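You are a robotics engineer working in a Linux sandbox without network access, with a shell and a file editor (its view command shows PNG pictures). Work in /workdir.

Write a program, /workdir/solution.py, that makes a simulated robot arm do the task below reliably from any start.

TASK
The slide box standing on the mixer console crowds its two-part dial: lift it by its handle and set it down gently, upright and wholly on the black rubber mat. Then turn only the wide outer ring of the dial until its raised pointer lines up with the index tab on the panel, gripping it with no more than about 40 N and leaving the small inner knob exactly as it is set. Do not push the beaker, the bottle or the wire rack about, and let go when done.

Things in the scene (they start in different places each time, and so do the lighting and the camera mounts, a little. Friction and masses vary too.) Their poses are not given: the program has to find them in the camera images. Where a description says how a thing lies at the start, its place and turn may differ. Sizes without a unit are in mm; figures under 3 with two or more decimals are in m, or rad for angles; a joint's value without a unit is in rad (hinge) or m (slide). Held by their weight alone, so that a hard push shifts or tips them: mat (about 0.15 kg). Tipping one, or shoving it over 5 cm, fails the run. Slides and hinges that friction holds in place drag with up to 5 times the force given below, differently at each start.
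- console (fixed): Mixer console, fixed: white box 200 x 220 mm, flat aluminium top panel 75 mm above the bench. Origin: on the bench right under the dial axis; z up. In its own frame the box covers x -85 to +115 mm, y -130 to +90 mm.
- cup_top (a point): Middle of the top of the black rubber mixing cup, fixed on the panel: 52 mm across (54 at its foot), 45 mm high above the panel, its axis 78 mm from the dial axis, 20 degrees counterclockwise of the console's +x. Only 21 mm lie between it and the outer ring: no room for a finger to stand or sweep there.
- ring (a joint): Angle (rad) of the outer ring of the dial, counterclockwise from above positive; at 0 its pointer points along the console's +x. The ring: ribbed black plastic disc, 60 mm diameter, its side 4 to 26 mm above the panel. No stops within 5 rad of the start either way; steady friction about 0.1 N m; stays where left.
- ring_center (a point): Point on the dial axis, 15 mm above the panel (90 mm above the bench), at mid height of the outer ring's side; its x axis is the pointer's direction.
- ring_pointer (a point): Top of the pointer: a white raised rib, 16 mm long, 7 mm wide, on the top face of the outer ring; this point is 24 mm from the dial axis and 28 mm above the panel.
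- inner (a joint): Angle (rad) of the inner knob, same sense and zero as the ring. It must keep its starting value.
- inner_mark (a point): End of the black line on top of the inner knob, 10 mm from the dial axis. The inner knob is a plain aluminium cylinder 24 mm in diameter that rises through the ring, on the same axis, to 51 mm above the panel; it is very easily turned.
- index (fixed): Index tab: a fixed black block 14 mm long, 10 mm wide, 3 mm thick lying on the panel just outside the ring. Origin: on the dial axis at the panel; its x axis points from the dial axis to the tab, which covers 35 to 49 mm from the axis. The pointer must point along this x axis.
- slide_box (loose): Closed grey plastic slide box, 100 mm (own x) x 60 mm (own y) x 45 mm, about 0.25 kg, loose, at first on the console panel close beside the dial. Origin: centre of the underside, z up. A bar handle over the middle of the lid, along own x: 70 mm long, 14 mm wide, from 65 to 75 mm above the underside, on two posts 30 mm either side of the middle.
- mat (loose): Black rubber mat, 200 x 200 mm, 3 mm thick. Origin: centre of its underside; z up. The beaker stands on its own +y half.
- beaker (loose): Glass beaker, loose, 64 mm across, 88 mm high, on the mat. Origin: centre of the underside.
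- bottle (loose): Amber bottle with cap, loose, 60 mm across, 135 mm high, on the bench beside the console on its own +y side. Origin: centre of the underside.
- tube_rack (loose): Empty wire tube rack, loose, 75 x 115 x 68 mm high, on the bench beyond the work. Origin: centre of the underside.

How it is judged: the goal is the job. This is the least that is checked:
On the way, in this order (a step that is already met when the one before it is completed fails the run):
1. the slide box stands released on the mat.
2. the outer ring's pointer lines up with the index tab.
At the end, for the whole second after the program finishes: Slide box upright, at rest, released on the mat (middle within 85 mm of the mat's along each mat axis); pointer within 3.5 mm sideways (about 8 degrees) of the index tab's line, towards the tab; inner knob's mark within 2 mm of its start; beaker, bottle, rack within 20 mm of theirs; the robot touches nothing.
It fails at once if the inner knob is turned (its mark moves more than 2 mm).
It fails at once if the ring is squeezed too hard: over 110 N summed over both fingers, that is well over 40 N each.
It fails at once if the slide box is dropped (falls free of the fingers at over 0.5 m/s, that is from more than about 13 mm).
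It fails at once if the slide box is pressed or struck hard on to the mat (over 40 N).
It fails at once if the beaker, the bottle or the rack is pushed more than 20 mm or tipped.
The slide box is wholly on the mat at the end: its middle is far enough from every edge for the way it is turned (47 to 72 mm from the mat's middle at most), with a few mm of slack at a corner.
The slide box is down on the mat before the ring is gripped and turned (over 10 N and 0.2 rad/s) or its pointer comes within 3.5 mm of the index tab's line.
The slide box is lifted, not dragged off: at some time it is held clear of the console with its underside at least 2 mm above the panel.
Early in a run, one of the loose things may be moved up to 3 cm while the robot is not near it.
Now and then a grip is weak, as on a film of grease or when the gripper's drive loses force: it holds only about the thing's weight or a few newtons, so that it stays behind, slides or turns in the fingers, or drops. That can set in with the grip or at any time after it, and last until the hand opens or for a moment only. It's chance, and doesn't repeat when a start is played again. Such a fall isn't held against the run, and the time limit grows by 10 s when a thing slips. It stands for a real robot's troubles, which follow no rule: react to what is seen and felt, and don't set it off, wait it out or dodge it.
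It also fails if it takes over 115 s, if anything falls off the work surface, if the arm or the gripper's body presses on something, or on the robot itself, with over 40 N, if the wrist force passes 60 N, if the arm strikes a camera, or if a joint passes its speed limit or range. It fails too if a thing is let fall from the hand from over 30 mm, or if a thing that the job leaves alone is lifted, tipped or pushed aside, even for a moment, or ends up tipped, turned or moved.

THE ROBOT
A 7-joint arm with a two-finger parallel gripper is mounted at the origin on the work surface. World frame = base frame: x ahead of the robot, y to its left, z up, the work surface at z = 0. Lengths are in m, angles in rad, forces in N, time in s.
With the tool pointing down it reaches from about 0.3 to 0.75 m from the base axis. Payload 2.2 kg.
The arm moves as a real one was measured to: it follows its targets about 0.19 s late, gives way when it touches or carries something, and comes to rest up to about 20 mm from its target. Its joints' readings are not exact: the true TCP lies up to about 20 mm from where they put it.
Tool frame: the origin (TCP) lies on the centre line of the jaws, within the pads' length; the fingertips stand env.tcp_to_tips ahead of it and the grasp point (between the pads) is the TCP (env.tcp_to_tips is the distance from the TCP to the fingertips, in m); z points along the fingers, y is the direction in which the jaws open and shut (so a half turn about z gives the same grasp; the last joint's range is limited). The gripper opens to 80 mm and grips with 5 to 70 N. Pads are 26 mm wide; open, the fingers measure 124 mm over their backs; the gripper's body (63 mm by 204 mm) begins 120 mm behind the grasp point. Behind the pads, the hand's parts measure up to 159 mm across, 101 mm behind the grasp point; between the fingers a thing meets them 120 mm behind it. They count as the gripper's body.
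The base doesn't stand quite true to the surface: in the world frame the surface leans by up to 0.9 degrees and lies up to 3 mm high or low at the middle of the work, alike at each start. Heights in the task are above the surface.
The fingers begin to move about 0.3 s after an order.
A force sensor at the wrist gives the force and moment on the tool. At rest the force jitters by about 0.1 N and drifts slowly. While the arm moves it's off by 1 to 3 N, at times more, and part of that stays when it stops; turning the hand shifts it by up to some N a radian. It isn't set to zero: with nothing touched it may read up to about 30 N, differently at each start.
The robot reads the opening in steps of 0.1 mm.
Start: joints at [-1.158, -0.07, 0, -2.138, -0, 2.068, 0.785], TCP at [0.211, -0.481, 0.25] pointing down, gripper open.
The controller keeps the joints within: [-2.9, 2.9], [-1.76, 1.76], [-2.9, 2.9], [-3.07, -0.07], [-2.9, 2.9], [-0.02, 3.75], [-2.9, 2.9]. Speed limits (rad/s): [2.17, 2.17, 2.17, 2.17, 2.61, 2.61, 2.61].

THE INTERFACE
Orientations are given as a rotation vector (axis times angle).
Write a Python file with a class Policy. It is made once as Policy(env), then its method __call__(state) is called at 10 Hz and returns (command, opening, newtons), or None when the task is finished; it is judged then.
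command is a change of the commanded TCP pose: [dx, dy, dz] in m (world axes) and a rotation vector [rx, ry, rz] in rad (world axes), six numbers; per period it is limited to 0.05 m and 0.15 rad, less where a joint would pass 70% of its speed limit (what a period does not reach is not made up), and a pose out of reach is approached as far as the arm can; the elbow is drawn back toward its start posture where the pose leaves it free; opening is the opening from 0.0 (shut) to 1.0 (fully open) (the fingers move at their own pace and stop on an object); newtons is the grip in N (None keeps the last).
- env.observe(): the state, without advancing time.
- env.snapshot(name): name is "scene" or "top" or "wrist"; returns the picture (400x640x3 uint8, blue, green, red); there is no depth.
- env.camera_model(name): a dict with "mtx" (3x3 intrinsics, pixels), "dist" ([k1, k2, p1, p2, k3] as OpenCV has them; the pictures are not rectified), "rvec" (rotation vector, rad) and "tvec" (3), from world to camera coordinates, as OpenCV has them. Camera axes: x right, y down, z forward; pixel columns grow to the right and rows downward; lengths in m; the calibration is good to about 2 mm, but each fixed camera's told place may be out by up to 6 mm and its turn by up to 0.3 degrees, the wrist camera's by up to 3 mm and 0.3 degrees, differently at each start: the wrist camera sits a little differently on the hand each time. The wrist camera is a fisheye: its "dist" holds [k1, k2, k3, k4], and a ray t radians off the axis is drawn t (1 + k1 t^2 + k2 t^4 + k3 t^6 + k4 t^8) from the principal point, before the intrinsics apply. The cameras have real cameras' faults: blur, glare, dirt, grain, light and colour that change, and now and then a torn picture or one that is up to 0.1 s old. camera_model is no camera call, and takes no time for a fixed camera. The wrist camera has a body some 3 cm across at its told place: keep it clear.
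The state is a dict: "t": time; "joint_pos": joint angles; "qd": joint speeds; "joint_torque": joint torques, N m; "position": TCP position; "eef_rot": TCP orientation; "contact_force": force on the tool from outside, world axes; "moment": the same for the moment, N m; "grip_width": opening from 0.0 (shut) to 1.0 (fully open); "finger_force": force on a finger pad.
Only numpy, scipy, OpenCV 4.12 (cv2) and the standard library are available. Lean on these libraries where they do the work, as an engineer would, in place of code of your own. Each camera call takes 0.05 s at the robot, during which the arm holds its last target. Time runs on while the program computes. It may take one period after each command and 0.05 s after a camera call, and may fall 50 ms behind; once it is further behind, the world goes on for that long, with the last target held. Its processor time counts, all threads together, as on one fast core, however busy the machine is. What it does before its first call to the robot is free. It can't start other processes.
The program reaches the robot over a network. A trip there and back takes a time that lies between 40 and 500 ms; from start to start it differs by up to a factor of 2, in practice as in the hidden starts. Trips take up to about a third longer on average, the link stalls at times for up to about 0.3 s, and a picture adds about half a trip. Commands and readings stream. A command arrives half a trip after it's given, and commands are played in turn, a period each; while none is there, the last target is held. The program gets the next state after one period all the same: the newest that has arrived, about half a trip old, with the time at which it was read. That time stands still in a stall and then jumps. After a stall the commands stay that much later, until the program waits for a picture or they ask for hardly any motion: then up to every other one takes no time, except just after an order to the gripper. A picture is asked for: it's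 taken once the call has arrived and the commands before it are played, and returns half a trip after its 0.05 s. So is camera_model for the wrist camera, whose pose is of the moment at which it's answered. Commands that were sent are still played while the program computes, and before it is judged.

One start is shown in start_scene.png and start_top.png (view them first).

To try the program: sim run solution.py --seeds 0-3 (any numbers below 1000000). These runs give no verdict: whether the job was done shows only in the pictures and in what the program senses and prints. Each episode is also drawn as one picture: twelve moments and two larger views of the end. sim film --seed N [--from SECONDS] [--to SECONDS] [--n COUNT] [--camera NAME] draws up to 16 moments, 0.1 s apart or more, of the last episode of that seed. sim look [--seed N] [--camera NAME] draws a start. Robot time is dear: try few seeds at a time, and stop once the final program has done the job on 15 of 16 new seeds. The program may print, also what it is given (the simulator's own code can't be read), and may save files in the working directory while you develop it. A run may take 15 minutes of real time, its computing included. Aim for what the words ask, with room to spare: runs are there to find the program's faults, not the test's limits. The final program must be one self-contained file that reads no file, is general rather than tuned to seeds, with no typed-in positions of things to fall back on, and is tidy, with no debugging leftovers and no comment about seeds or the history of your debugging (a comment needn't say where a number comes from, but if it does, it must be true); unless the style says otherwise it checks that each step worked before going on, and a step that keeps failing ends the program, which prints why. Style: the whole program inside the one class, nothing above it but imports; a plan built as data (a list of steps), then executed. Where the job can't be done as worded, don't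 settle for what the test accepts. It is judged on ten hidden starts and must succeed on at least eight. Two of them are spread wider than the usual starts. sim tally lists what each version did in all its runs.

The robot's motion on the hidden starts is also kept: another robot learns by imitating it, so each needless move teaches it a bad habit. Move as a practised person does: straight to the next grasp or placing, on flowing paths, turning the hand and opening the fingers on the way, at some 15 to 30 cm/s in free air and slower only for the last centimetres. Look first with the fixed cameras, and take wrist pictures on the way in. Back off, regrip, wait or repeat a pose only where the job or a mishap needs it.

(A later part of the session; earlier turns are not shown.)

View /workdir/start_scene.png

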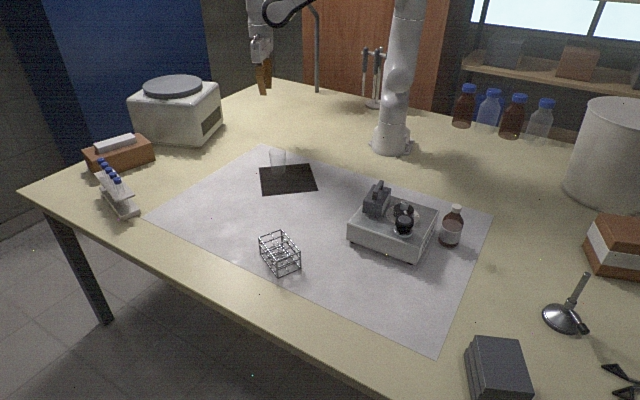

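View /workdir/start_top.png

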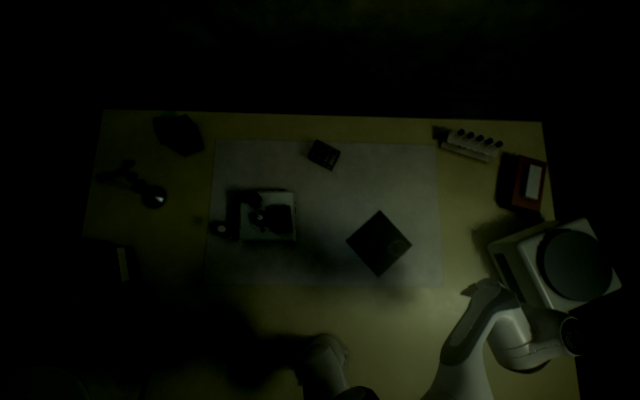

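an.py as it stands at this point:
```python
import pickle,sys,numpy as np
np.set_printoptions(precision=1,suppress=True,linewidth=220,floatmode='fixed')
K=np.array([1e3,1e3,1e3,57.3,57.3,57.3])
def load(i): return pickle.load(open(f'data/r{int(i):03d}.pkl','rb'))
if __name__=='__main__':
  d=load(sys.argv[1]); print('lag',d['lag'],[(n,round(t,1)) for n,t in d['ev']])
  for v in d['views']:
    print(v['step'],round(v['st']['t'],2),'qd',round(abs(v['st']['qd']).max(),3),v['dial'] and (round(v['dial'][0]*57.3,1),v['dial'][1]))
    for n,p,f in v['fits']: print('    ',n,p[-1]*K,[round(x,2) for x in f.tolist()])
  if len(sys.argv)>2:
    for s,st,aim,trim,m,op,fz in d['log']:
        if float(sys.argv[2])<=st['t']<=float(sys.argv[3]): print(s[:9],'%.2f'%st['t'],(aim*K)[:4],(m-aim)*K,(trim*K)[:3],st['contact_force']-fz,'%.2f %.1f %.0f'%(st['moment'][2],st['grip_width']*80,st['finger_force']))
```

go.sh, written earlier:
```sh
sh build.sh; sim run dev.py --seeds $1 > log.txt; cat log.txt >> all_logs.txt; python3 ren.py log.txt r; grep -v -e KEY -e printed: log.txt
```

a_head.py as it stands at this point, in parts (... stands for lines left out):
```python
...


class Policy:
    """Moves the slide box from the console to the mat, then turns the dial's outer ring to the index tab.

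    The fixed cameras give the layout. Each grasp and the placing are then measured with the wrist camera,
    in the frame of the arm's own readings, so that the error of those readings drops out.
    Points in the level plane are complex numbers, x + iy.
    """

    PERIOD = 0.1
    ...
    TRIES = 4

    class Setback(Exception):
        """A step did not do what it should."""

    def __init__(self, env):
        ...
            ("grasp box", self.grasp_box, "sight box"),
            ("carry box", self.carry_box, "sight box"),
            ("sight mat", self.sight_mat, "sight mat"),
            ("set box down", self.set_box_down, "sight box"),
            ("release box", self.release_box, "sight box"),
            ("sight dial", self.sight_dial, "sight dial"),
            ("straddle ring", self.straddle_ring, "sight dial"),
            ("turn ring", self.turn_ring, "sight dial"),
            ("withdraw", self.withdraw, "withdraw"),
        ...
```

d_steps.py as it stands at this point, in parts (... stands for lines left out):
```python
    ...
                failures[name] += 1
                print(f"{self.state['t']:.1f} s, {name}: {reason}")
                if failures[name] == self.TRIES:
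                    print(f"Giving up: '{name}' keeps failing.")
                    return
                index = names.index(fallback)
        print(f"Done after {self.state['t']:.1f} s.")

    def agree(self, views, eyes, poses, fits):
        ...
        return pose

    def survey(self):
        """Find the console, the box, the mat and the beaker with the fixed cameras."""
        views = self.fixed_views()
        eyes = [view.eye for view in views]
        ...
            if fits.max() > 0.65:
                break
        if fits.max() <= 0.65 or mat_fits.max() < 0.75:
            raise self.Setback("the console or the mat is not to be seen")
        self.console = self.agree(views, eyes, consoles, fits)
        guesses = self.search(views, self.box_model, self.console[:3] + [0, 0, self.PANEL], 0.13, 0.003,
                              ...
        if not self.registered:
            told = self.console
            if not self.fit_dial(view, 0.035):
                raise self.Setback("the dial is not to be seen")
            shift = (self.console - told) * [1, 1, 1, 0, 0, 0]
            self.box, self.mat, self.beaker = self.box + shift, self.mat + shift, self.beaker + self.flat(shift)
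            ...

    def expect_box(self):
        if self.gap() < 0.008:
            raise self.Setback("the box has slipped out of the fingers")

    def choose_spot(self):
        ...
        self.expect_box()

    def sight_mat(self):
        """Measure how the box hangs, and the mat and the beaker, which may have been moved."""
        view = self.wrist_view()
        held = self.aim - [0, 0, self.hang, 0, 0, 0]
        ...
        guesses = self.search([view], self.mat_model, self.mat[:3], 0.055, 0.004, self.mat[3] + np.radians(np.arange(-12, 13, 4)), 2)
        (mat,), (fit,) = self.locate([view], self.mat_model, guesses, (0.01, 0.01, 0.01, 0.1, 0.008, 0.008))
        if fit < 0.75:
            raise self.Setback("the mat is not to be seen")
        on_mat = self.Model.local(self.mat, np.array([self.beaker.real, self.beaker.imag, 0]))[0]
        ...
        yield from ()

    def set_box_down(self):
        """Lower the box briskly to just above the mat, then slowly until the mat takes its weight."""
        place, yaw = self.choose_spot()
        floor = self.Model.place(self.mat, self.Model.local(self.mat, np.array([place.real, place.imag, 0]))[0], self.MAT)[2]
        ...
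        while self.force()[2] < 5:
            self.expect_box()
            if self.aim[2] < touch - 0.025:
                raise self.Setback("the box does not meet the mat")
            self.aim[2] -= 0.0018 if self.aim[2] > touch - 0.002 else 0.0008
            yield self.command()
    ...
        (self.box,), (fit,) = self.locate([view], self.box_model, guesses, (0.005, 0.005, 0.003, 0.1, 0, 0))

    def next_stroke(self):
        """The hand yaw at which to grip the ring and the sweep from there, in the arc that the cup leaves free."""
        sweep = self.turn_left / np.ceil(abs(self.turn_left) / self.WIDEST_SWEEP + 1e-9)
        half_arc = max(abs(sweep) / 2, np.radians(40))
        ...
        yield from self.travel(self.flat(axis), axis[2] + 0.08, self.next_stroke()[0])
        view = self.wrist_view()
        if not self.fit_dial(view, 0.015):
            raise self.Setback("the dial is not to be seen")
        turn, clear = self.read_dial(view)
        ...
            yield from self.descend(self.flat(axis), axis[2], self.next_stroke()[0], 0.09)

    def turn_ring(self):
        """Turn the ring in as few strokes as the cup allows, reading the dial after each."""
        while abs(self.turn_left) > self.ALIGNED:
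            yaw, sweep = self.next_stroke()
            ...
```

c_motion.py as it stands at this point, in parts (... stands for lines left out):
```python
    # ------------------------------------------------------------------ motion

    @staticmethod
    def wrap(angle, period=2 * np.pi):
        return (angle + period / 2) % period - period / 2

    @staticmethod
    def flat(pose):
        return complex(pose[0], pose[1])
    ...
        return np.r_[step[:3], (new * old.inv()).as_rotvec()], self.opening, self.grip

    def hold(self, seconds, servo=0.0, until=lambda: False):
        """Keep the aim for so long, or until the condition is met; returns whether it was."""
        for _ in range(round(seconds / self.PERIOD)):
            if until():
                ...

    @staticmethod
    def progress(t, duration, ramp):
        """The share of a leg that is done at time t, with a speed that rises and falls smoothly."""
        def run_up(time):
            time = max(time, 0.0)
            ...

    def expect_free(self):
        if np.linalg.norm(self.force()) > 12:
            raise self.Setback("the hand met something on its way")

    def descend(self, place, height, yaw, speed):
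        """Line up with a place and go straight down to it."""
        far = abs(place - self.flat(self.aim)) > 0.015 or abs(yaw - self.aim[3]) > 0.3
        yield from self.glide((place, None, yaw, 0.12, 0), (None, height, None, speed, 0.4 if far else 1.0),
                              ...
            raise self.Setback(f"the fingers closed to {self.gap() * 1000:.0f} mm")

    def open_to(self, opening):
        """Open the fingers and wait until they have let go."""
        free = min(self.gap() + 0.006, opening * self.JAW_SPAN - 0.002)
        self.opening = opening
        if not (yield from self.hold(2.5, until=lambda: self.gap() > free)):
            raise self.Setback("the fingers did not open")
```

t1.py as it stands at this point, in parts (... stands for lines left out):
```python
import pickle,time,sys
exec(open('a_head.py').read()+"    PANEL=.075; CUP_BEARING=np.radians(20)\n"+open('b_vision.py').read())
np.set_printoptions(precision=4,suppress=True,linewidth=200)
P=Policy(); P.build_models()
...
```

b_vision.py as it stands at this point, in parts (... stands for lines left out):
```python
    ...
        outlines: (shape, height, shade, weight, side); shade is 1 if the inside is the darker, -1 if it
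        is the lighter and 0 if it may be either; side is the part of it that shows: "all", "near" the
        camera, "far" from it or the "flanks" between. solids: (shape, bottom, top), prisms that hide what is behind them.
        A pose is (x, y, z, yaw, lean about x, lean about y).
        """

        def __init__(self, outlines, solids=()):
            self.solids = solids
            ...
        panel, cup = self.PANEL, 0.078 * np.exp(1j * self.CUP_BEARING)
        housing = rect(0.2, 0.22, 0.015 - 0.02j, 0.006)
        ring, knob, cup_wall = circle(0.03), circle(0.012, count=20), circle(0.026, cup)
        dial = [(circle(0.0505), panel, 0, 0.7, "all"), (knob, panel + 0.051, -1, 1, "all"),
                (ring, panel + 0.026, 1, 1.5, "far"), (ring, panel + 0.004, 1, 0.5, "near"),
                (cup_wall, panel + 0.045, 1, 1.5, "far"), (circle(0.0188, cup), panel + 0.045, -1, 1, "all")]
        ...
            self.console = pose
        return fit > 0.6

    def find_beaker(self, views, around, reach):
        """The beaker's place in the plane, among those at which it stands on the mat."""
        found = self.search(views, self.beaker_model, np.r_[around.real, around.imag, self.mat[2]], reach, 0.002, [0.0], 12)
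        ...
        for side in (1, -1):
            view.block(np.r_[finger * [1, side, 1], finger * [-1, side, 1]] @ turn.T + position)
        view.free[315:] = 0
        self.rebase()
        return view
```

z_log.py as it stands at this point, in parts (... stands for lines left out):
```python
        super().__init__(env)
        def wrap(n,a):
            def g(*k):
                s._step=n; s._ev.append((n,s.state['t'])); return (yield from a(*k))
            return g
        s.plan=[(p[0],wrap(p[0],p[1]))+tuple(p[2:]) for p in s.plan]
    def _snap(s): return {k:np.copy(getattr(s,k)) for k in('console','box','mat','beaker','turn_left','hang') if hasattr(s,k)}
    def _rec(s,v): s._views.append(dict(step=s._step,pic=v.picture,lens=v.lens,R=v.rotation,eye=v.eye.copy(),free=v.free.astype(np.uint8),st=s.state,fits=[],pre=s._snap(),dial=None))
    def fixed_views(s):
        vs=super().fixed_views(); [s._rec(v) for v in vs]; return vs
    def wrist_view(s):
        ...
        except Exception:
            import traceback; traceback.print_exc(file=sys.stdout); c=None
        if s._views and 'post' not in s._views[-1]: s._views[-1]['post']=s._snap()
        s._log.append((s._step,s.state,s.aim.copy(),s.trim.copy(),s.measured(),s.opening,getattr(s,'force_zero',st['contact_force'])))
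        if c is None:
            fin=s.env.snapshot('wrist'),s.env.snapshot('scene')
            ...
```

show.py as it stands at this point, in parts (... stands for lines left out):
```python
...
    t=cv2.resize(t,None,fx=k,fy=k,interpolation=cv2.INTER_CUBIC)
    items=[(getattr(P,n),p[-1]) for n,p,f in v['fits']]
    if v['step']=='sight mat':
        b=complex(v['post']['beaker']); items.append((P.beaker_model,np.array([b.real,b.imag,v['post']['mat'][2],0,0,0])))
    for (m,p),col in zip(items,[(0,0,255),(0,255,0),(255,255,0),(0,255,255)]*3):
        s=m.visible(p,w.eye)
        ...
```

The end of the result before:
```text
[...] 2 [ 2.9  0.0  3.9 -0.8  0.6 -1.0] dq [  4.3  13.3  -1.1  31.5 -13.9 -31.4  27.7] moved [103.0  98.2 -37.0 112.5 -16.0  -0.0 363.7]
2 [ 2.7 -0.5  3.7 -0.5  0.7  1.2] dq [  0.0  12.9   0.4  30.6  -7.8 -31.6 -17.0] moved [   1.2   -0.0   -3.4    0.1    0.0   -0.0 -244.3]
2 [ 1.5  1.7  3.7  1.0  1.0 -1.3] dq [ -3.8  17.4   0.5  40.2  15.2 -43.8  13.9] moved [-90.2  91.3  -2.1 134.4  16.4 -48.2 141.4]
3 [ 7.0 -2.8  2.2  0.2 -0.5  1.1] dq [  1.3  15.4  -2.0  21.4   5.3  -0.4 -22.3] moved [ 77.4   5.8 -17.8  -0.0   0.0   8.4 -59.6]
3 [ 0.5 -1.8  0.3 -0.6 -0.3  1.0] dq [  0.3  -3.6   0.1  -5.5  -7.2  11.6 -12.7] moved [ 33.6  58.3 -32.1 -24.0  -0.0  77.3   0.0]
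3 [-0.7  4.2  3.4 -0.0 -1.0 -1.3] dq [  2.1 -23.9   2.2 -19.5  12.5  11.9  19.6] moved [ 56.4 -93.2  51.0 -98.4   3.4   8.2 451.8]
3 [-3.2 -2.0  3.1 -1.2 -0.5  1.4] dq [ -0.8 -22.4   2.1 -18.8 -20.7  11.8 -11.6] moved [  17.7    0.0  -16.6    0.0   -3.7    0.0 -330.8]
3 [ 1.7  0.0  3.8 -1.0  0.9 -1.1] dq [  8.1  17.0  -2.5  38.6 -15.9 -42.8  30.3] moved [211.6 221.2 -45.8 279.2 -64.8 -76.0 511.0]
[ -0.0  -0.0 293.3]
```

```bash
cd /workdir; cat > a_head.py <<'E'
import numpy as np
import cv2
from scipy import fft
from scipy.optimize import least_squares
from scipy.spatial.transform import Rotation


class Policy:
    """Moves the slide box from the console to the mat, then turns the dial's outer ring to the index tab.

    The fixed cameras give the layout. Each grasp and the placing are then measured with the wrist camera,
    in the frame of the arm's own readings, so that the error of those readings drops out.
    A place in the level plane is a complex number, x + iy. A pose is (x, y, z, yaw, lean about x, lean about y).
    """

    PERIOD = 0.1
    PANEL = 0.075                   # height of the console's panel
    MAT = 0.003                     # thickness of the mat
    CUP_BEARING = np.radians(20)
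    BOX_CORNERS = np.array([0.05 + 0.03j, 0.05 - 0.03j, -0.05 + 0.03j, -0.05 - 0.03j])
    HANDLE_GRASP = 0.072            # TCP above the box's underside
    RING_TIPS = 0.011               # fingertips above the panel: over the tab, well down the ring's side
    RING_HOVER = 0.08               # above the ring grasp: clear of the knob, the cup and the bottle
    WIDEST_SWEEP = np.radians(104)  # the most that the fingers can turn while both stay clear of the cup
    WRIST_GIVE = np.radians(2.3)    # how far the hand trails its target while it turns the ring
    ALIGNED = np.radians(3.5)
    BOX_GRIP, RING_GRIP = 40.0, 32.0
    JAW_SPAN, HANDLE_OPENING = 0.08, 0.6
    CRUISE = 0.27
    TRIM_LIMIT = np.array([0.03, 0.03, 0.03, 0.1, 0.05, 0.05])
    TRIES = 4

    class Setback(Exception):
        """A step did not do what it should."""

    class BoxLost(Setback):
        """The box is no longer where it was thought to be."""

    def __init__(self, env):
        self.env = env
        self.build_models()
        # name, action, when it is needed, the step to take up again if it fails
        self.plan = [
            ("survey", self.survey, None, "survey"),
            ("sight box", self.sight_box, None, "sight box"),
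            ("grasp box", self.grasp_box, self.box_off_mat, "sight box"),
            ("carry box", self.carry_box, self.box_off_mat, "carry box"),
            ("sight mat", self.sight_mat, self.box_off_mat, "sight mat"),
            ("set box down", self.set_box_down, self.box_off_mat, "carry box"),
            ("release box", self.release_box, self.box_off_mat, "sight box"),
            ("sight dial", self.sight_dial, None, "sight dial"),
            ("straddle ring", self.straddle_ring, self.pointer_off, "sight dial"),
            ("turn ring", self.turn_ring, self.pointer_off, "sight dial"),
            ("withdraw", self.withdraw, None, "withdraw"),
            ("check dial", self.check_dial, None, "straddle ring"),
        ]
        self.commands = self.execute()

    def __call__(self, state):
        self.state = state
        return next(self.commands, None)

    def execute(self):
        self.start_arm()
        names = [step[0] for step in self.plan]
        failures, index = dict.fromkeys(names, 0), 0
        while index < len(self.plan):
            name, action, needed, fallback = self.plan[index]
            try:
                if needed is None or needed():
                    yield from action() or ()
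                index += 1
            except self.Setback as setback:
                failures[name] += 1
                print(f"{self.state['t']:.1f} s, {name}: {setback}")
                if failures[name] == self.TRIES:
                    print(f"Giving up: '{name}' keeps failing.")
                    return
                if isinstance(setback, self.BoxLost):
                    self.box_lost, fallback = True, "sight box"
                index = names.index(fallback)
        print(f"Done after {self.state['t']:.1f} s.")

E
cat > d_steps.py <<'E'
    # ------------------------------------------------------------------ the box

    def survey(self):
        """Find the console, the box, the mat and the beaker with the fixed cameras."""
        views = self.fixed_views()
        eyes = [view.eye for view in views]
        workspace, level = np.array([0.53, 0.0, 0.0]), (0.01, 0.01, 0, 0.1, 0, 0)
        guesses = self.search(views, self.mat_model, workspace, (0.3, 0.5), 0.006, np.radians(np.arange(-45, 45, 6)))
        mats, mat_fits = self.locate(views, self.mat_model, guesses, level)
        for yaws in (np.arange(-48, 49, 6), np.arange(54, 307, 6)):
            guesses = self.search(views, self.console_model, workspace, (0.25, 0.45), 0.005, np.radians(yaws), 2)
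            consoles, fits = self.locate(views, self.console_model, guesses, level)
            if fits.max() > 0.6:
                break
        if fits.max() <= 0.6 or mat_fits.max() < 0.75:
            raise self.Setback("the console or the mat is not to be seen")
        self.console = self.agree(views, eyes, consoles, fits)
        guesses = self.search(views, self.box_model, self.console[:3] + [0, 0, self.PANEL], 0.13, 0.003,
                              self.console[3] + np.radians(np.arange(-90, 90, 9)))
        boxes, fits = self.locate(views, self.box_model, guesses, (0.003, 0.003, 0, 0.05, 0, 0))
        self.box = np.average(boxes, axis=0, weights=fits + 1e-6)
        self.mat = self.agree(views, eyes, mats, mat_fits)
        self.beaker = self.find_beaker(views, 0j, 0.1)
        self.registered = self.box_lost = self.box_placed = False
        self.tab_profiles = []

    def sight_box(self):
        """Come over the box and measure it. If it was lost, look all round where it was last held."""
        self.opening = self.HANDLE_OPENING
        place = self.flat(self.box)
        yield from self.travel(place, self.console[2] + 0.225, self.hand_yaw(self.box[3], place))
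        view = self.wrist_view()
        if not self.registered:
            self.register(view)
        panel = self.height_on(self.console, place, self.PANEL)
        if self.box_lost:
            self.fit_mat(view)
            floors, reach, turns = (panel, self.mat[2] + self.MAT / 2), 0.15, np.arange(-90, 90, 6)
        else:
            floors, reach, turns = (panel if self.box[2] > panel - 0.03 else self.box[2],), 0.045, np.arange(-20, 21, 5)
        guesses = [guess for floor in floors for guess in self.search(
            [view], self.box_model, np.r_[self.box[:2], floor], reach, 0.002 + reach / 150, self.box[3] + np.radians(turns), 3)]
        (pose,), (fit,) = self.locate([view], self.box_model, guesses, (0.005, 0.005, 0.002 * self.box_lost, 0.1, 0, 0))
        if fit < 0.52:
            raise self.BoxLost("no upright box is to be seen")
        self.box, self.box_lost = pose, False
        self.box_placed = self.wholly_on_mat()

    def register(self, view):
        """Shift the layout to where the arm's readings put it, and take a first reading of the dial."""
        told = self.console
        if not self.fit_dial(view, 0.035):
            raise self.Setback("the dial is not to be seen")
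        shift = (self.console - told) * [1, 1, 1, 0, 0, 0]
        self.box, self.mat = self.box + shift, self.mat + shift
        self.turn_left, _ = self.read_dial(view)
        self.registered = True

    def box_off_mat(self):
        return not self.box_placed

    def wholly_on_mat(self):
        corners = self.inside(self.mat, self.outside(self.box, self.BOX_CORNERS))
        return abs(self.box[2] - self.mat[2]) < 0.02 and max(abs(corners.real).max(), abs(corners.imag).max()) < 0.097

    def grasp_box(self):
        place = self.flat(self.box)
        yield from self.descend(place, self.box[2] + self.HANDLE_GRASP, self.hand_yaw(self.box[3], place), 0.12)
        yield from self.close_on(0.014, self.BOX_GRIP)
        self.hang = self.measured()[2] - self.box[2]

    def expect_box(self):
        """Check that the handle is between the fingers, and note where it last was."""
        if self.gap() < 0.006:
            raise self.BoxLost("the box has slipped out of the fingers")
        self.box = self.measured() - [0, 0, self.hang, 0, 0, 0]

    def choose_spot(self):
        """The place and yaw for the box that leave most room to the mat's edges and the beaker, for little turning."""
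        steps = np.arange(-0.06, 0.061, 0.004)
        spots = (steps[:, None] + 1j * steps)[..., None]
        turns = np.radians(np.arange(-90, 91, 3))
        heading = np.exp(1j * (self.aim[3] + turns - self.mat[3]))
        cos, sin = abs(heading.real), abs(heading.imag)
        to_edge = 0.1 - np.maximum(abs(spots.real) + 0.05 * cos + 0.03 * sin, abs(spots.imag) + 0.05 * sin + 0.03 * cos)
        beaker = (self.beaker - spots) / heading
        to_beaker = np.hypot(np.maximum(abs(beaker.real) - 0.05, 0), np.maximum(abs(beaker.imag) - 0.03, 0)) - 0.032
        places = self.outside(self.mat, spots)
        merit = (np.minimum(to_edge, 0.6 * to_beaker) - 0.005 * abs(turns) - 0.02 * abs(places - self.flat(self.aim))
                 + self.wrist_allows(self.aim[3] + turns, places))
        i, j, k = np.unravel_index(merit.argmax(), merit.shape)
        return places[i, j, 0], self.aim[3] + turns[k]

    def carry_box(self):
        """Lift the box and bring it over the mat, above the beaker and, on that side, the dial and the bottle."""
        place, yaw = self.choose_spot()
        start, end = self.inside(self.console, np.array([self.flat(self.aim), place]))
        underside = self.console[2] + (0.17 if start.imag > -0.06 or end.imag > -0.1 else 0.125)
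        yield from self.travel(place, underside + self.hang, yaw, watch=self.expect_box)

    def sight_mat(self):
        """Measure how the box hangs, and the mat and the beaker, which may have been moved."""
        view = self.wrist_view()
        self.expect_box()
        guesses = [self.box - [0, 0, slid, 0, 0, 0] for slid in (0, 0.007, 0.014)]
        (box,), (fit,) = self.locate([view], self.box_model, guesses, (0.004, 0.004, 0.004, 0.02, 0.015, 0.015))
        if fit > 0.55:
            self.box = box
            self.hang = max(self.hang, self.aim[2] - box[2] - 0.002)
        view.block(self.Model.place(self.box, np.tile(self.BOX_CORNERS, 2), np.repeat([0, 0.045], 4)))
        if not self.fit_mat(view):
            raise self.Setback("the mat is not to be seen")
        self.beaker = self.find_beaker([view], self.beaker, 0.036)

    def set_box_down(self):
        """Lower the box briskly to just above the mat, then slowly until the mat takes its weight."""
        place, yaw = self.choose_spot()
        touch = self.height_on(self.mat, place, self.MAT) + self.hang

        def landed():
            self.expect_box()
            if self.measured()[2] > touch + 0.022:
                self.expect_free()
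                return False
            return self.force()[2] > 4.5

        yield from self.descend(place, touch + 0.008, yaw, 0.16, sag=0.003, watch=landed)
        while not landed():
            if self.aim[2] < touch - 0.025:
                raise self.Setback("the box does not meet the mat")
            self.aim[2] -= 0.002 if self.aim[2] > touch - 0.004 else 0.001
            yield self.command()

    def release_box(self):
        """Stop pressing, let go, and see that the box stands wholly on the mat."""
        self.aim[2] = self.measured()[2] - 0.002
        yield from self.open_to(self.HANDLE_OPENING)
        view = self.wrist_view()
        guesses = self.search([view], self.box_model, np.r_[self.aim[:2], self.mat[2] + self.MAT], 0.025, 0.002,
                              self.aim[3] + np.radians([-6, 0, 6]), 2)
        (pose,), (fit,) = self.locate([view], self.box_model, guesses, (0.005, 0.005, 0.004, 0.1, 0, 0))
        if fit < 0.45:
            raise self.BoxLost("the box is not to be seen standing between the fingers")
        self.box = pose
        self.box_placed = self.wholly_on_mat()
        if not self.box_placed:
            raise self.Setback("the box is not wholly on the mat")

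    # ------------------------------------------------------------------ the dial

    def pointer_off(self):
        return abs(self.turn_left) > self.ALIGNED

    def ring_grasp(self):
        """The place and height of the TCP when it grips the ring."""
        point = self.Model.place(self.console, np.array(0j), self.PANEL + self.RING_TIPS + self.env.tcp_to_tips)
        return self.flat(point), point[2]

    def next_stroke(self):
        """The hand yaw at which to grip the ring and the sweep from there, in the arc that the cup leaves free."""
        sweep = self.turn_left / max(np.ceil(abs(self.turn_left) / self.WIDEST_SWEEP), 1)
        arc = max(abs(sweep), np.radians(80))
        first = self.hand_yaw(self.console[3] + self.CUP_BEARING - arc / 2, self.flat(self.console), arc)
        return np.clip(self.aim[3], first + max(-sweep, 0), first + arc - max(sweep, 0)), sweep

    def look_at_dial(self):
        """Measure the dial and the turn that is left; False if it cannot be read from here."""
        view = self.wrist_view()
        if not self.fit_dial(view, 0.015):
            return False
        turn, clear = self.read_dial(view)
        if clear:
            self.turn_left = turn
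        return clear

    def sight_dial(self):
        place, height = self.ring_grasp()

        def open_when_clear():
            if self.aim[2] > height:
                self.opening = 1.0

        yield from self.travel(place, height + self.RING_HOVER, self.next_stroke()[0], watch=open_when_clear)
        if not any(self.look_at_dial() for _ in range(2)):
            raise self.Setback("the dial cannot be read")

    def straddle_ring(self):
        yield from self.descend(*self.ring_grasp(), self.next_stroke()[0], 0.09)

    def turn_ring(self):
        """Turn the ring in as few strokes as the cup allows, reading the dial after each."""
        for _ in range(5):
            yaw, sweep = self.next_stroke()
            if abs(yaw - self.aim[3]) > 0.02:
                yield from self.glide((*self.ring_grasp(), yaw, 0.05, 0), servo=True, watch=self.expect_free)
            yield from self.arrive(0.005)
            yield from self.close_on(0.06, self.RING_GRIP)
            self.rebase()
            self.retrim(np.r_[self.trim[:3], np.sign(sweep) * self.WRIST_GIVE, self.trim[4:]])
            yield from self.glide((None, None, self.measured()[3] + sweep, 1.0, 0), keep_lean=True)
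            yield from self.hold(0.2)
            yield from self.open_to(1.0)
            self.turn_left -= sweep
            self.look_at_dial()
            if not self.pointer_off():
                return
        raise self.Setback("the ring does not follow the fingers")

    def withdraw(self):
        yield from self.glide((None, self.ring_grasp()[1] + self.RING_HOVER, None, 0.18, 0))
        yield from self.hold(0.2)

    def check_dial(self):
        if not any(self.look_at_dial() for _ in range(3)):
            print("The dial cannot be read from above; going by the turn that the hand made.")
        if self.pointer_off():
            raise self.Setback(f"the pointer is {np.degrees(self.turn_left):.0f} degrees short of the tab")
E
cat > c_motion.py <<'E'
    # ------------------------------------------------------------------ geometry

    @staticmethod
    def wrap(angle, period=2 * np.pi):
        return (angle + period / 2) % period - period / 2

    @staticmethod
    def flat(pose):
        return complex(pose[0], pose[1])

    def inside(self, pose, place):
        """A place of the world in a thing's own frame."""
        return (place - self.flat(pose)) * np.exp(-1j * pose[3])

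    def outside(self, pose, place):
        """A place of a thing's own frame in the world."""
        return self.flat(pose) + place * np.exp(1j * pose[3])

    def height_on(self, pose, place, level):
        """The world height, at a place, of a level of a thing that may lean."""
        return self.Model.place(pose, self.inside(pose, place), level)[2]

    @staticmethod
    def wrist_allows(yaw, place):
        """Whether the last joint can give the hand this yaw at this place."""
        return (-2.0 < yaw - np.angle(place)) & (yaw - np.angle(place) < 3.5)

    def hand_yaw(self, yaw, place, arc=0.0):
        """Of the yaws that give the same grasp, the nearest that can be held all through an arc that begins there."""
        options = self.aim[3] + self.wrap(yaw + arc / 2 - self.aim[3], np.pi) - arc / 2 + np.pi * np.array([0, -1, 1])
        return options[np.argmax(self.wrist_allows(options, place) & self.wrist_allows(options + arc, place))]

    # ------------------------------------------------------------------ motion

    def gap(self):
        return self.state["grip_width"] * self.JAW_SPAN

    def force(self):
        return self.state["contact_force"] - self.force_zero

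    def measured(self):
        """The hand's pose as read; its yaw is that of the tool's x axis."""
        x_axis, _, z_axis = Rotation.from_rotvec(self.state["eef_rot"]).as_matrix().T
        yaw = np.arctan2(x_axis[1], x_axis[0])
        return np.r_[self.state["position"], self.aim[3] + self.wrap(yaw - self.aim[3]), z_axis[1], -z_axis[0]]

    def start_arm(self):
        """Take over from the start pose, and find the wrist camera's place on the hand."""
        self.aim = np.zeros(6)
        self.aim = self.measured()      # where the hand should be
        self.trim = np.zeros(6)         # added to the aim to make up for the arm's friction and sag
        self.history = [(self.aim.copy(), self.aim.copy())] * 16    # each period's aim and target, newest last
        self.lag = 5.0                  # periods from a command until it shows in the readings
        self.opening, self.grip = 1.0, self.BOX_GRIP
        self.wrist_lens = self.env.camera_model("wrist")
        turn = Rotation.from_rotvec(self.state["eef_rot"]).as_matrix()
        rotation = Rotation.from_rotvec(self.wrist_lens["rvec"]).as_matrix()
        self.wrist_turn = rotation @ turn
        self.wrist_offset = turn.T @ (-rotation.T @ self.wrist_lens["tvec"] - self.state["position"])

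    def rebase(self):
        """With the arm at rest: take where it is as the aim, leaving the target as it is."""
        target = self.history[-1][1]
        self.aim = self.measured()
        self.trim = target - self.aim
        self.history = [(self.aim.copy(), target)] * len(self.history)

    def retrim(self, trim):
        """Change the trim without a jump of the target: the next glide takes up the difference."""
        self.aim, self.trim = self.aim + self.trim - trim, trim

    def command(self, servo=False):
        """One period's command towards the aim. With servo, trim each number of the pose whose aim has been steady."""
        aims, targets = (np.array(column[::-1]) for column in zip(*self.history))
        now, due = self.measured(), round(self.lag)
        if np.linalg.norm(targets[due, :2] - targets[due + 1, :2]) > 0.015:
            self.lag += 0.3 * (min(np.linalg.norm(targets[:, :2] - now[:2], axis=1).argmin(), 11) - self.lag)
        if servo:
            steady = np.ptp(aims[max(due - 2, 0):due + 3], axis=0) < [0.002, 0.002, 0.002, 0.01, 0.01, 0.01]
            self.trim = np.clip(self.trim + 0.25 * steady * (targets[due] - now - self.trim), -self.TRIM_LIMIT, self.TRIM_LIMIT)
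        step = self.aim + self.trim - targets[0]
        step /= max(1.0, np.linalg.norm(step[:3]) / 0.045, np.linalg.norm(step[3:]) / 0.14)
        old, new = (Rotation.from_rotvec([p[4], p[5], 0]) * Rotation.from_euler("z", p[3]) for p in (targets[0], targets[0] + step))
        self.history = self.history[1:] + [(self.aim.copy(), targets[0] + step)]
        return np.r_[step[:3], (new * old.inv()).as_rotvec()], self.opening, self.grip

    def hold(self, seconds, servo=False, until=lambda: False):
        """Keep the aim for so long, or until the condition is met; returns whether it was."""
        for _ in range(round(seconds / self.PERIOD)):
            if until():
                return True
            yield self.command(servo)
        return until()

    def glide(self, *legs, servo=False, keep_lean=False, watch=lambda: False):
        """Follow straight legs that flow into one another, bringing the hand upright; stop early if watch says so.

        A leg is (place, height, yaw, speed, overlap); None keeps a value, and overlap is the share of the
        leg before it that is still to run when it begins.
        """
        start = goal = self.aim.copy()
        parts, begin, duration = [], 0.0, 0.0
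        for place, height, yaw, speed, overlap in legs:
            place = self.flat(goal) if place is None else place
            after = np.r_[place.real, place.imag, goal[2] if height is None else height,
                          goal[3] if yaw is None else yaw, goal[4:] * keep_lean]
            change, goal = after - goal, after
            running = max(np.linalg.norm(change[:3]) / speed, abs(change[3]) / 1.1, 0.05)
            ramp = min(0.55, 0.75 * np.sqrt(running))
            begin += duration * (1 - overlap)
            duration = max(running, ramp) + ramp
            parts.append((change, begin, duration, ramp))
        end = max(begin + duration for _, begin, duration, _ in parts)
        for t in np.arange(1, np.ceil(end / self.PERIOD) + 1) * self.PERIOD:
            if watch():
                return
            self.aim = start + sum(change * self.progress(t - begin, duration, ramp) for change, begin, duration, ramp in parts)
            yield self.command(servo)

    @staticmethod
    def progress(t, duration, ramp):
        """The share of a leg that is done at time t, with a speed that rises and falls smoothly."""
        def run_up(time):
            time = max(time, 0.0)
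            return time / 2 - ramp / (2 * np.pi) * np.sin(np.pi * time / ramp) if time < ramp else time - ramp / 2
        return (run_up(t) - run_up(t - duration + ramp)) / (duration - ramp)

    def travel(self, place, height, yaw, watch=lambda: False):
        """Rise clear, then cross to a place at that height, turning on the way, and settle there."""
        self.retrim(np.array([0, 0, 0.003, 0, 0, 0]))
        overlap = 0.4 if height - self.aim[2] > 0.02 else 1.0
        yield from self.glide((None, height, None, 0.2, 0), (place, None, yaw, self.CRUISE, overlap), watch=watch)
        yield from self.hold(0.3, until=watch)

    def descend(self, place, height, yaw, speed, sag=0.0, watch=None):
        """Line up with a place and go straight down to it."""
        # On the way down, friction leaves the hand a little nearer the base than its target, and pitched.
        outward = place / abs(place)
        self.retrim(np.array([0.003 * outward.real, 0.003 * outward.imag, sag, 0, 0.014 * outward.imag, -0.014 * outward.real]))
        far = abs(place - self.flat(self.aim)) > 0.025 or abs(yaw - self.aim[3]) > 0.3
        yield from self.glide((place, None, yaw, 0.15, 0), (None, height, None, speed, 0.4 if far else 0.9),
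                              servo=True, watch=watch or self.expect_free)

    def expect_free(self):
        if np.linalg.norm(self.force()) > 12:
            raise self.Setback("the hand met something on its way")

    def arrive(self, tolerance):
        """Wait until the readings show the hand at its aim, touching nothing."""
        def there():
            self.expect_free()
            error = self.measured() - self.aim
            return abs(error[:3]).max() < tolerance and abs(error[3]) < 0.1
        if not (yield from self.hold(2.5, True, there)):
            raise self.Setback("the hand does not reach its place")

    def close_on(self, width, newtons):
        """Close the fingers and check that they hold something of this width firmly."""
        self.opening, self.grip = 0.0, newtons
        yield from self.hold(0.4, servo=True)
        firm = yield from self.hold(1.8, until=lambda: self.state["finger_force"] > 0.8 * newtons)
        if not (firm and -0.007 < self.gap() - width < 0.004):
            reason = f"the fingers closed to {self.gap() * 1000:.0f} mm with {self.state['finger_force']:.0f} N"
            yield from self.open_to(min(1.0, (width + 0.034) / self.JAW_SPAN))
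            raise self.Setback(reason)

    def open_to(self, opening):
        """Open the fingers and wait until they have let go."""
        free = min(self.gap() + 0.006, opening * self.JAW_SPAN - 0.002)
        self.opening = opening
        if not (yield from self.hold(2.5, until=lambda: self.gap() > free)):
            raise self.Setback("the fingers did not open")

E
python3 - <<'E'
s=open('b_vision.py').read()
i=s.index('    def find_beaker'); j=s.index('    def fixed_views')
s=s[:i]+'''    def fit_mat(self, view):
        """Update the mat's pose from a wrist picture; False if it is not recognised."""
        guesses = self.search([view], self.mat_model, self.mat[:3], 0.055, 0.004,
                              self.mat[3] + np.radians(np.arange(-12, 13, 4)), 2)
        (pose,), (fit,) = self.locate([view], self.mat_model, guesses, (0.01, 0.01, 0.01, 0.1, 0.008, 0.008))
        if fit > 0.7:
            self.mat = pose
        return fit > 0.7

    def find_beaker(self, views, around, reach):
        """Where the beaker stands on the mat, within reach of a place; both in the mat's frame."""
        middle = self.outside(self.mat, around)
        found = self.search(views, self.beaker_model, np.r_[middle.real, middle.imag, self.mat[2]], reach, 0.002, [0.0], 20)
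        places = (self.inside(self.mat, self.flat(pose)) for pose in found)
        return next((place for place in places if max(abs(place.real), abs(place.imag)) < 0.095), around)

    @staticmethod
    def agree(views, eyes, poses, fits):
        """The mean of a thing's poses as the fixed cameras see it; the views are shifted to agree on it."""
        pose = np.average(poses, axis=0, weights=fits + 1e-6)
        for view, eye, seen in zip(views, eyes, poses):
            view.eye = eye + (pose - seen)[:3]
        return pose

'''+s[j:]
s=s.replace("        self.rebase()\n        return view","        self.rebase()\n        self.force_zero = self.state[\"contact_force\"].copy()\n        return view")
s=s.replace('(knob, panel + 0.051, -1, 1, "all")','(knob, panel + 0.051, 0, 1, "all")')
s=s.replace('''
        A pose is (x, y, z, yaw, lean about x, lean about y).
''','\n')
s=s.replace('''        @staticmethod
        def local(pose, point):''','''        @staticmethod
        def local(pose, point):''')
open('b_vision.py','w').write(s)
s=open('z_log.py').read()
s=s.replace("return (yield from a(*k))","return a(*k)").replace("lag=s.lag","lag=s.lag").replace("s.opening,","s.lag,")
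open('z_log.py','w').write(s)
s=open('show.py').read()
s=s.replace("b=complex(v['post']['beaker'])","b=P.outside(v['post']['mat'],complex(v['post']['beaker']))")
open('show.py','w').write(s)
E
cat > st.py <<'E'
from an import *
from scipy.spatial.transform import Rotation as R
for a in sys.argv[1:]:
    d=load(a); L=d['log']; V=d['views']; o=f'{a:>3} T{L[-1][1]["t"]:.0f} lag{d["lag"]:.1f}'
    def last(step): 
        return [l for k,l in enumerate(L[:-1]) if l[0]==step and L[k+1][0]!=step]
    for l in last('grasp box'): o+=f' grasp{((l[4]-l[2])*K)[:3]}F{l[1]["contact_force"][2]-l[6][2]:.0f}'
    for l in last('set box down'):
        v=[v for v in V if v['step']=='sight mat' and v['st']['t']<l[1]['t']][-1]; p=v['post']
        rb=[v for v in V if v['step']=='release box']
        o+=f' hang{p["hang"]*1e3:.0f}/{(v["st"]["position"][2]-v["fits"][0][1][0][2])*1e3:.0f} touch{(l[4][2]-p["mat"][2]-.003-p["hang"])*1e3:+.1f}'
        if rb:
            b=rb[-1]['post']['box'];m=p['mat'];c=(complex(*(b-m)[:2])+np.array([.05+.03j,.05-.03j,-.05+.03j,-.05-.03j])*np.exp(1j*b[3]))*np.exp(-1j*m[3])
            bk=(complex(*m[:2])+p['beaker']*np.exp(1j*m[3])-complex(*b[:2]))*np.exp(-1j*b[3])
            o+=f' edge{100-1e3*max(abs(c.real).max(),abs(c.imag).max()):.0f} bk{1e3*(np.hypot(max(abs(bk.real)-.05,0),max(abs(bk.imag)-.03,0))-.032):.0f} dbk{abs(p["beaker"]-v["pre"]["beaker"])*1e3:.0f}'
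    X=[l for l in L if l[0] in('straddle ring','turn ring')]
    if X:
        z=min(l[2][2] for l in X[:25]); l=next((l for l in X if l[4][2]<z+.018),X[0]); o+=f' ringtop{((l[4]-l[2])*K)[:2]}'
        g=[k for k in range(3,len(X)) if X[k][1]['finger_force']>20 and X[k-1][1]['finger_force']<=20]
        o+=' closeF'+str([round(float(np.linalg.norm(X[min(k+2,len(X)-1)][1]['contact_force']-X[k-3][1]['contact_force']))) for k in g])
        o+=' Mz%.2f'%np.ptp([l[1]['moment'][2] for l in X])
        o+=' tips'+str([round(float(v['st']['position'][2]-v['post']['console'][2]-.094)*1e3) for v in V if v['step']=='turn ring'])
    o+=' dial'+' '.join('%.1f%s'%(v['dial'][0]*57.3,'' if v['dial'][1] else '?') for v in V if v['dial'])
    o+=' | '+' '.join(n[0]+'%.2f'%f.max() for v in V for n,p,f in v['fits'])
    print(o)
E
sh go.sh 1-4; python3 st.py 1 2 3 4; python3 show.py 1 2 3 4
```

View /workdir/v.png

```text
seed 1: ran (27.83 s, 1.02 s of it while the program computed)
  peaks (forces smoothed over 0.04 s; joint_speed as a share of its limit): {'wrist_N': 8.35, 'joint_speed': 0.45}
    Done after 25.4 s.
seed 2: ran (34.83 s, 1.23 s of it while the program computed)
  peaks (forces smoothed over 0.04 s; joint_speed as a share of its limit): {'wrist_N': 10.31, 'joint_speed': 0.42}
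    Done after 32.8 s.
seed 3: ran (34.44 s, 1.01 s of it while the program computed)
  peaks (forces smoothed over 0.04 s; joint_speed as a share of its limit): {'wrist_N': 9.09, 'joint_speed': 0.43}
    Done after 32.0 s.
seed 4: ran (39.39 s, 1.33 s of it while the program computed)
  peaks (forces smoothed over 0.04 s; joint_speed as a share of its limit): {'wrist_N': 6.93, 'joint_speed': 0.41}
    Done after 37.0 s.
seed 1 drawn, picture: /workdir/pics/film_27_1.png
seed 2 drawn, picture: /workdir/pics/film_27_2.png
seed 3 drawn, picture: /workdir/pics/film_27_3.png
seed 4 drawn, picture: /workdir/pics/film_27_4.png
4 run
  1 T25 lag4.7 grasp[ 3.3 -1.1 -0.3]F1 hang72/69 touch+0.7 edge23 bk42 dbk6 ringtop[-0.1 -0.7] closeF[1] Mz0.28 tips[12] dial89.3 88.8 0.0 1.1 | m0.99 c0.83 b0.81 d0.85 b0.68 b0.86 m0.98 b0.70 d0.87 d0.88 d0.87
  2 T33 lag3.2 grasp[ 2.7  0.6 -0.0]F-0 hang72/73 touch+1.1 edge10 bk25 dbk28 ringtop[-3.2 -1.6] closeF[8, 3, 1] Mz0.41 tips[10, 10, 11] dial-149.1 -147.6 -72.3 -3.5 1.7 1.1 | m0.98 c0.82 b0.74 d0.89 b0.71 b0.70 m0.97 b0.72 d0.92 d0.85 d0.87 d0.88 d0.91
  3 T32 lag5.0 grasp[ 3.6 -0.8 -0.3]F-0 hang72/71 touch+0.9 edge29 bk43 dbk4 ringtop[-2.7 -1.8] closeF[3, 1] Mz0.26 tips[11, 11] dial132.2 132.9 64.6 0.3 1.1 | m0.98 c0.86 b0.77 d0.86 b0.74 b0.87 m0.99 b0.85 d0.87 d0.88 d0.86 d0.89
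  4 T37 lag4.0 grasp[3.2 1.0 0.3]F1 hang72/73 touch+1.5 edge23 bk47 dbk3 ringtop[1.5 2.0] closeF[4, 2, 0] Mz0.79 tips[9, 11, 10] dial-164.1 -162.1 -81.1 -5.8 1.5 0.7 | m0.98 c0.81 b0.84 d0.88 b0.80 b0.82 m0.98 b0.77 d0.86 d0.87 d0.87 d0.87 d0.87
```

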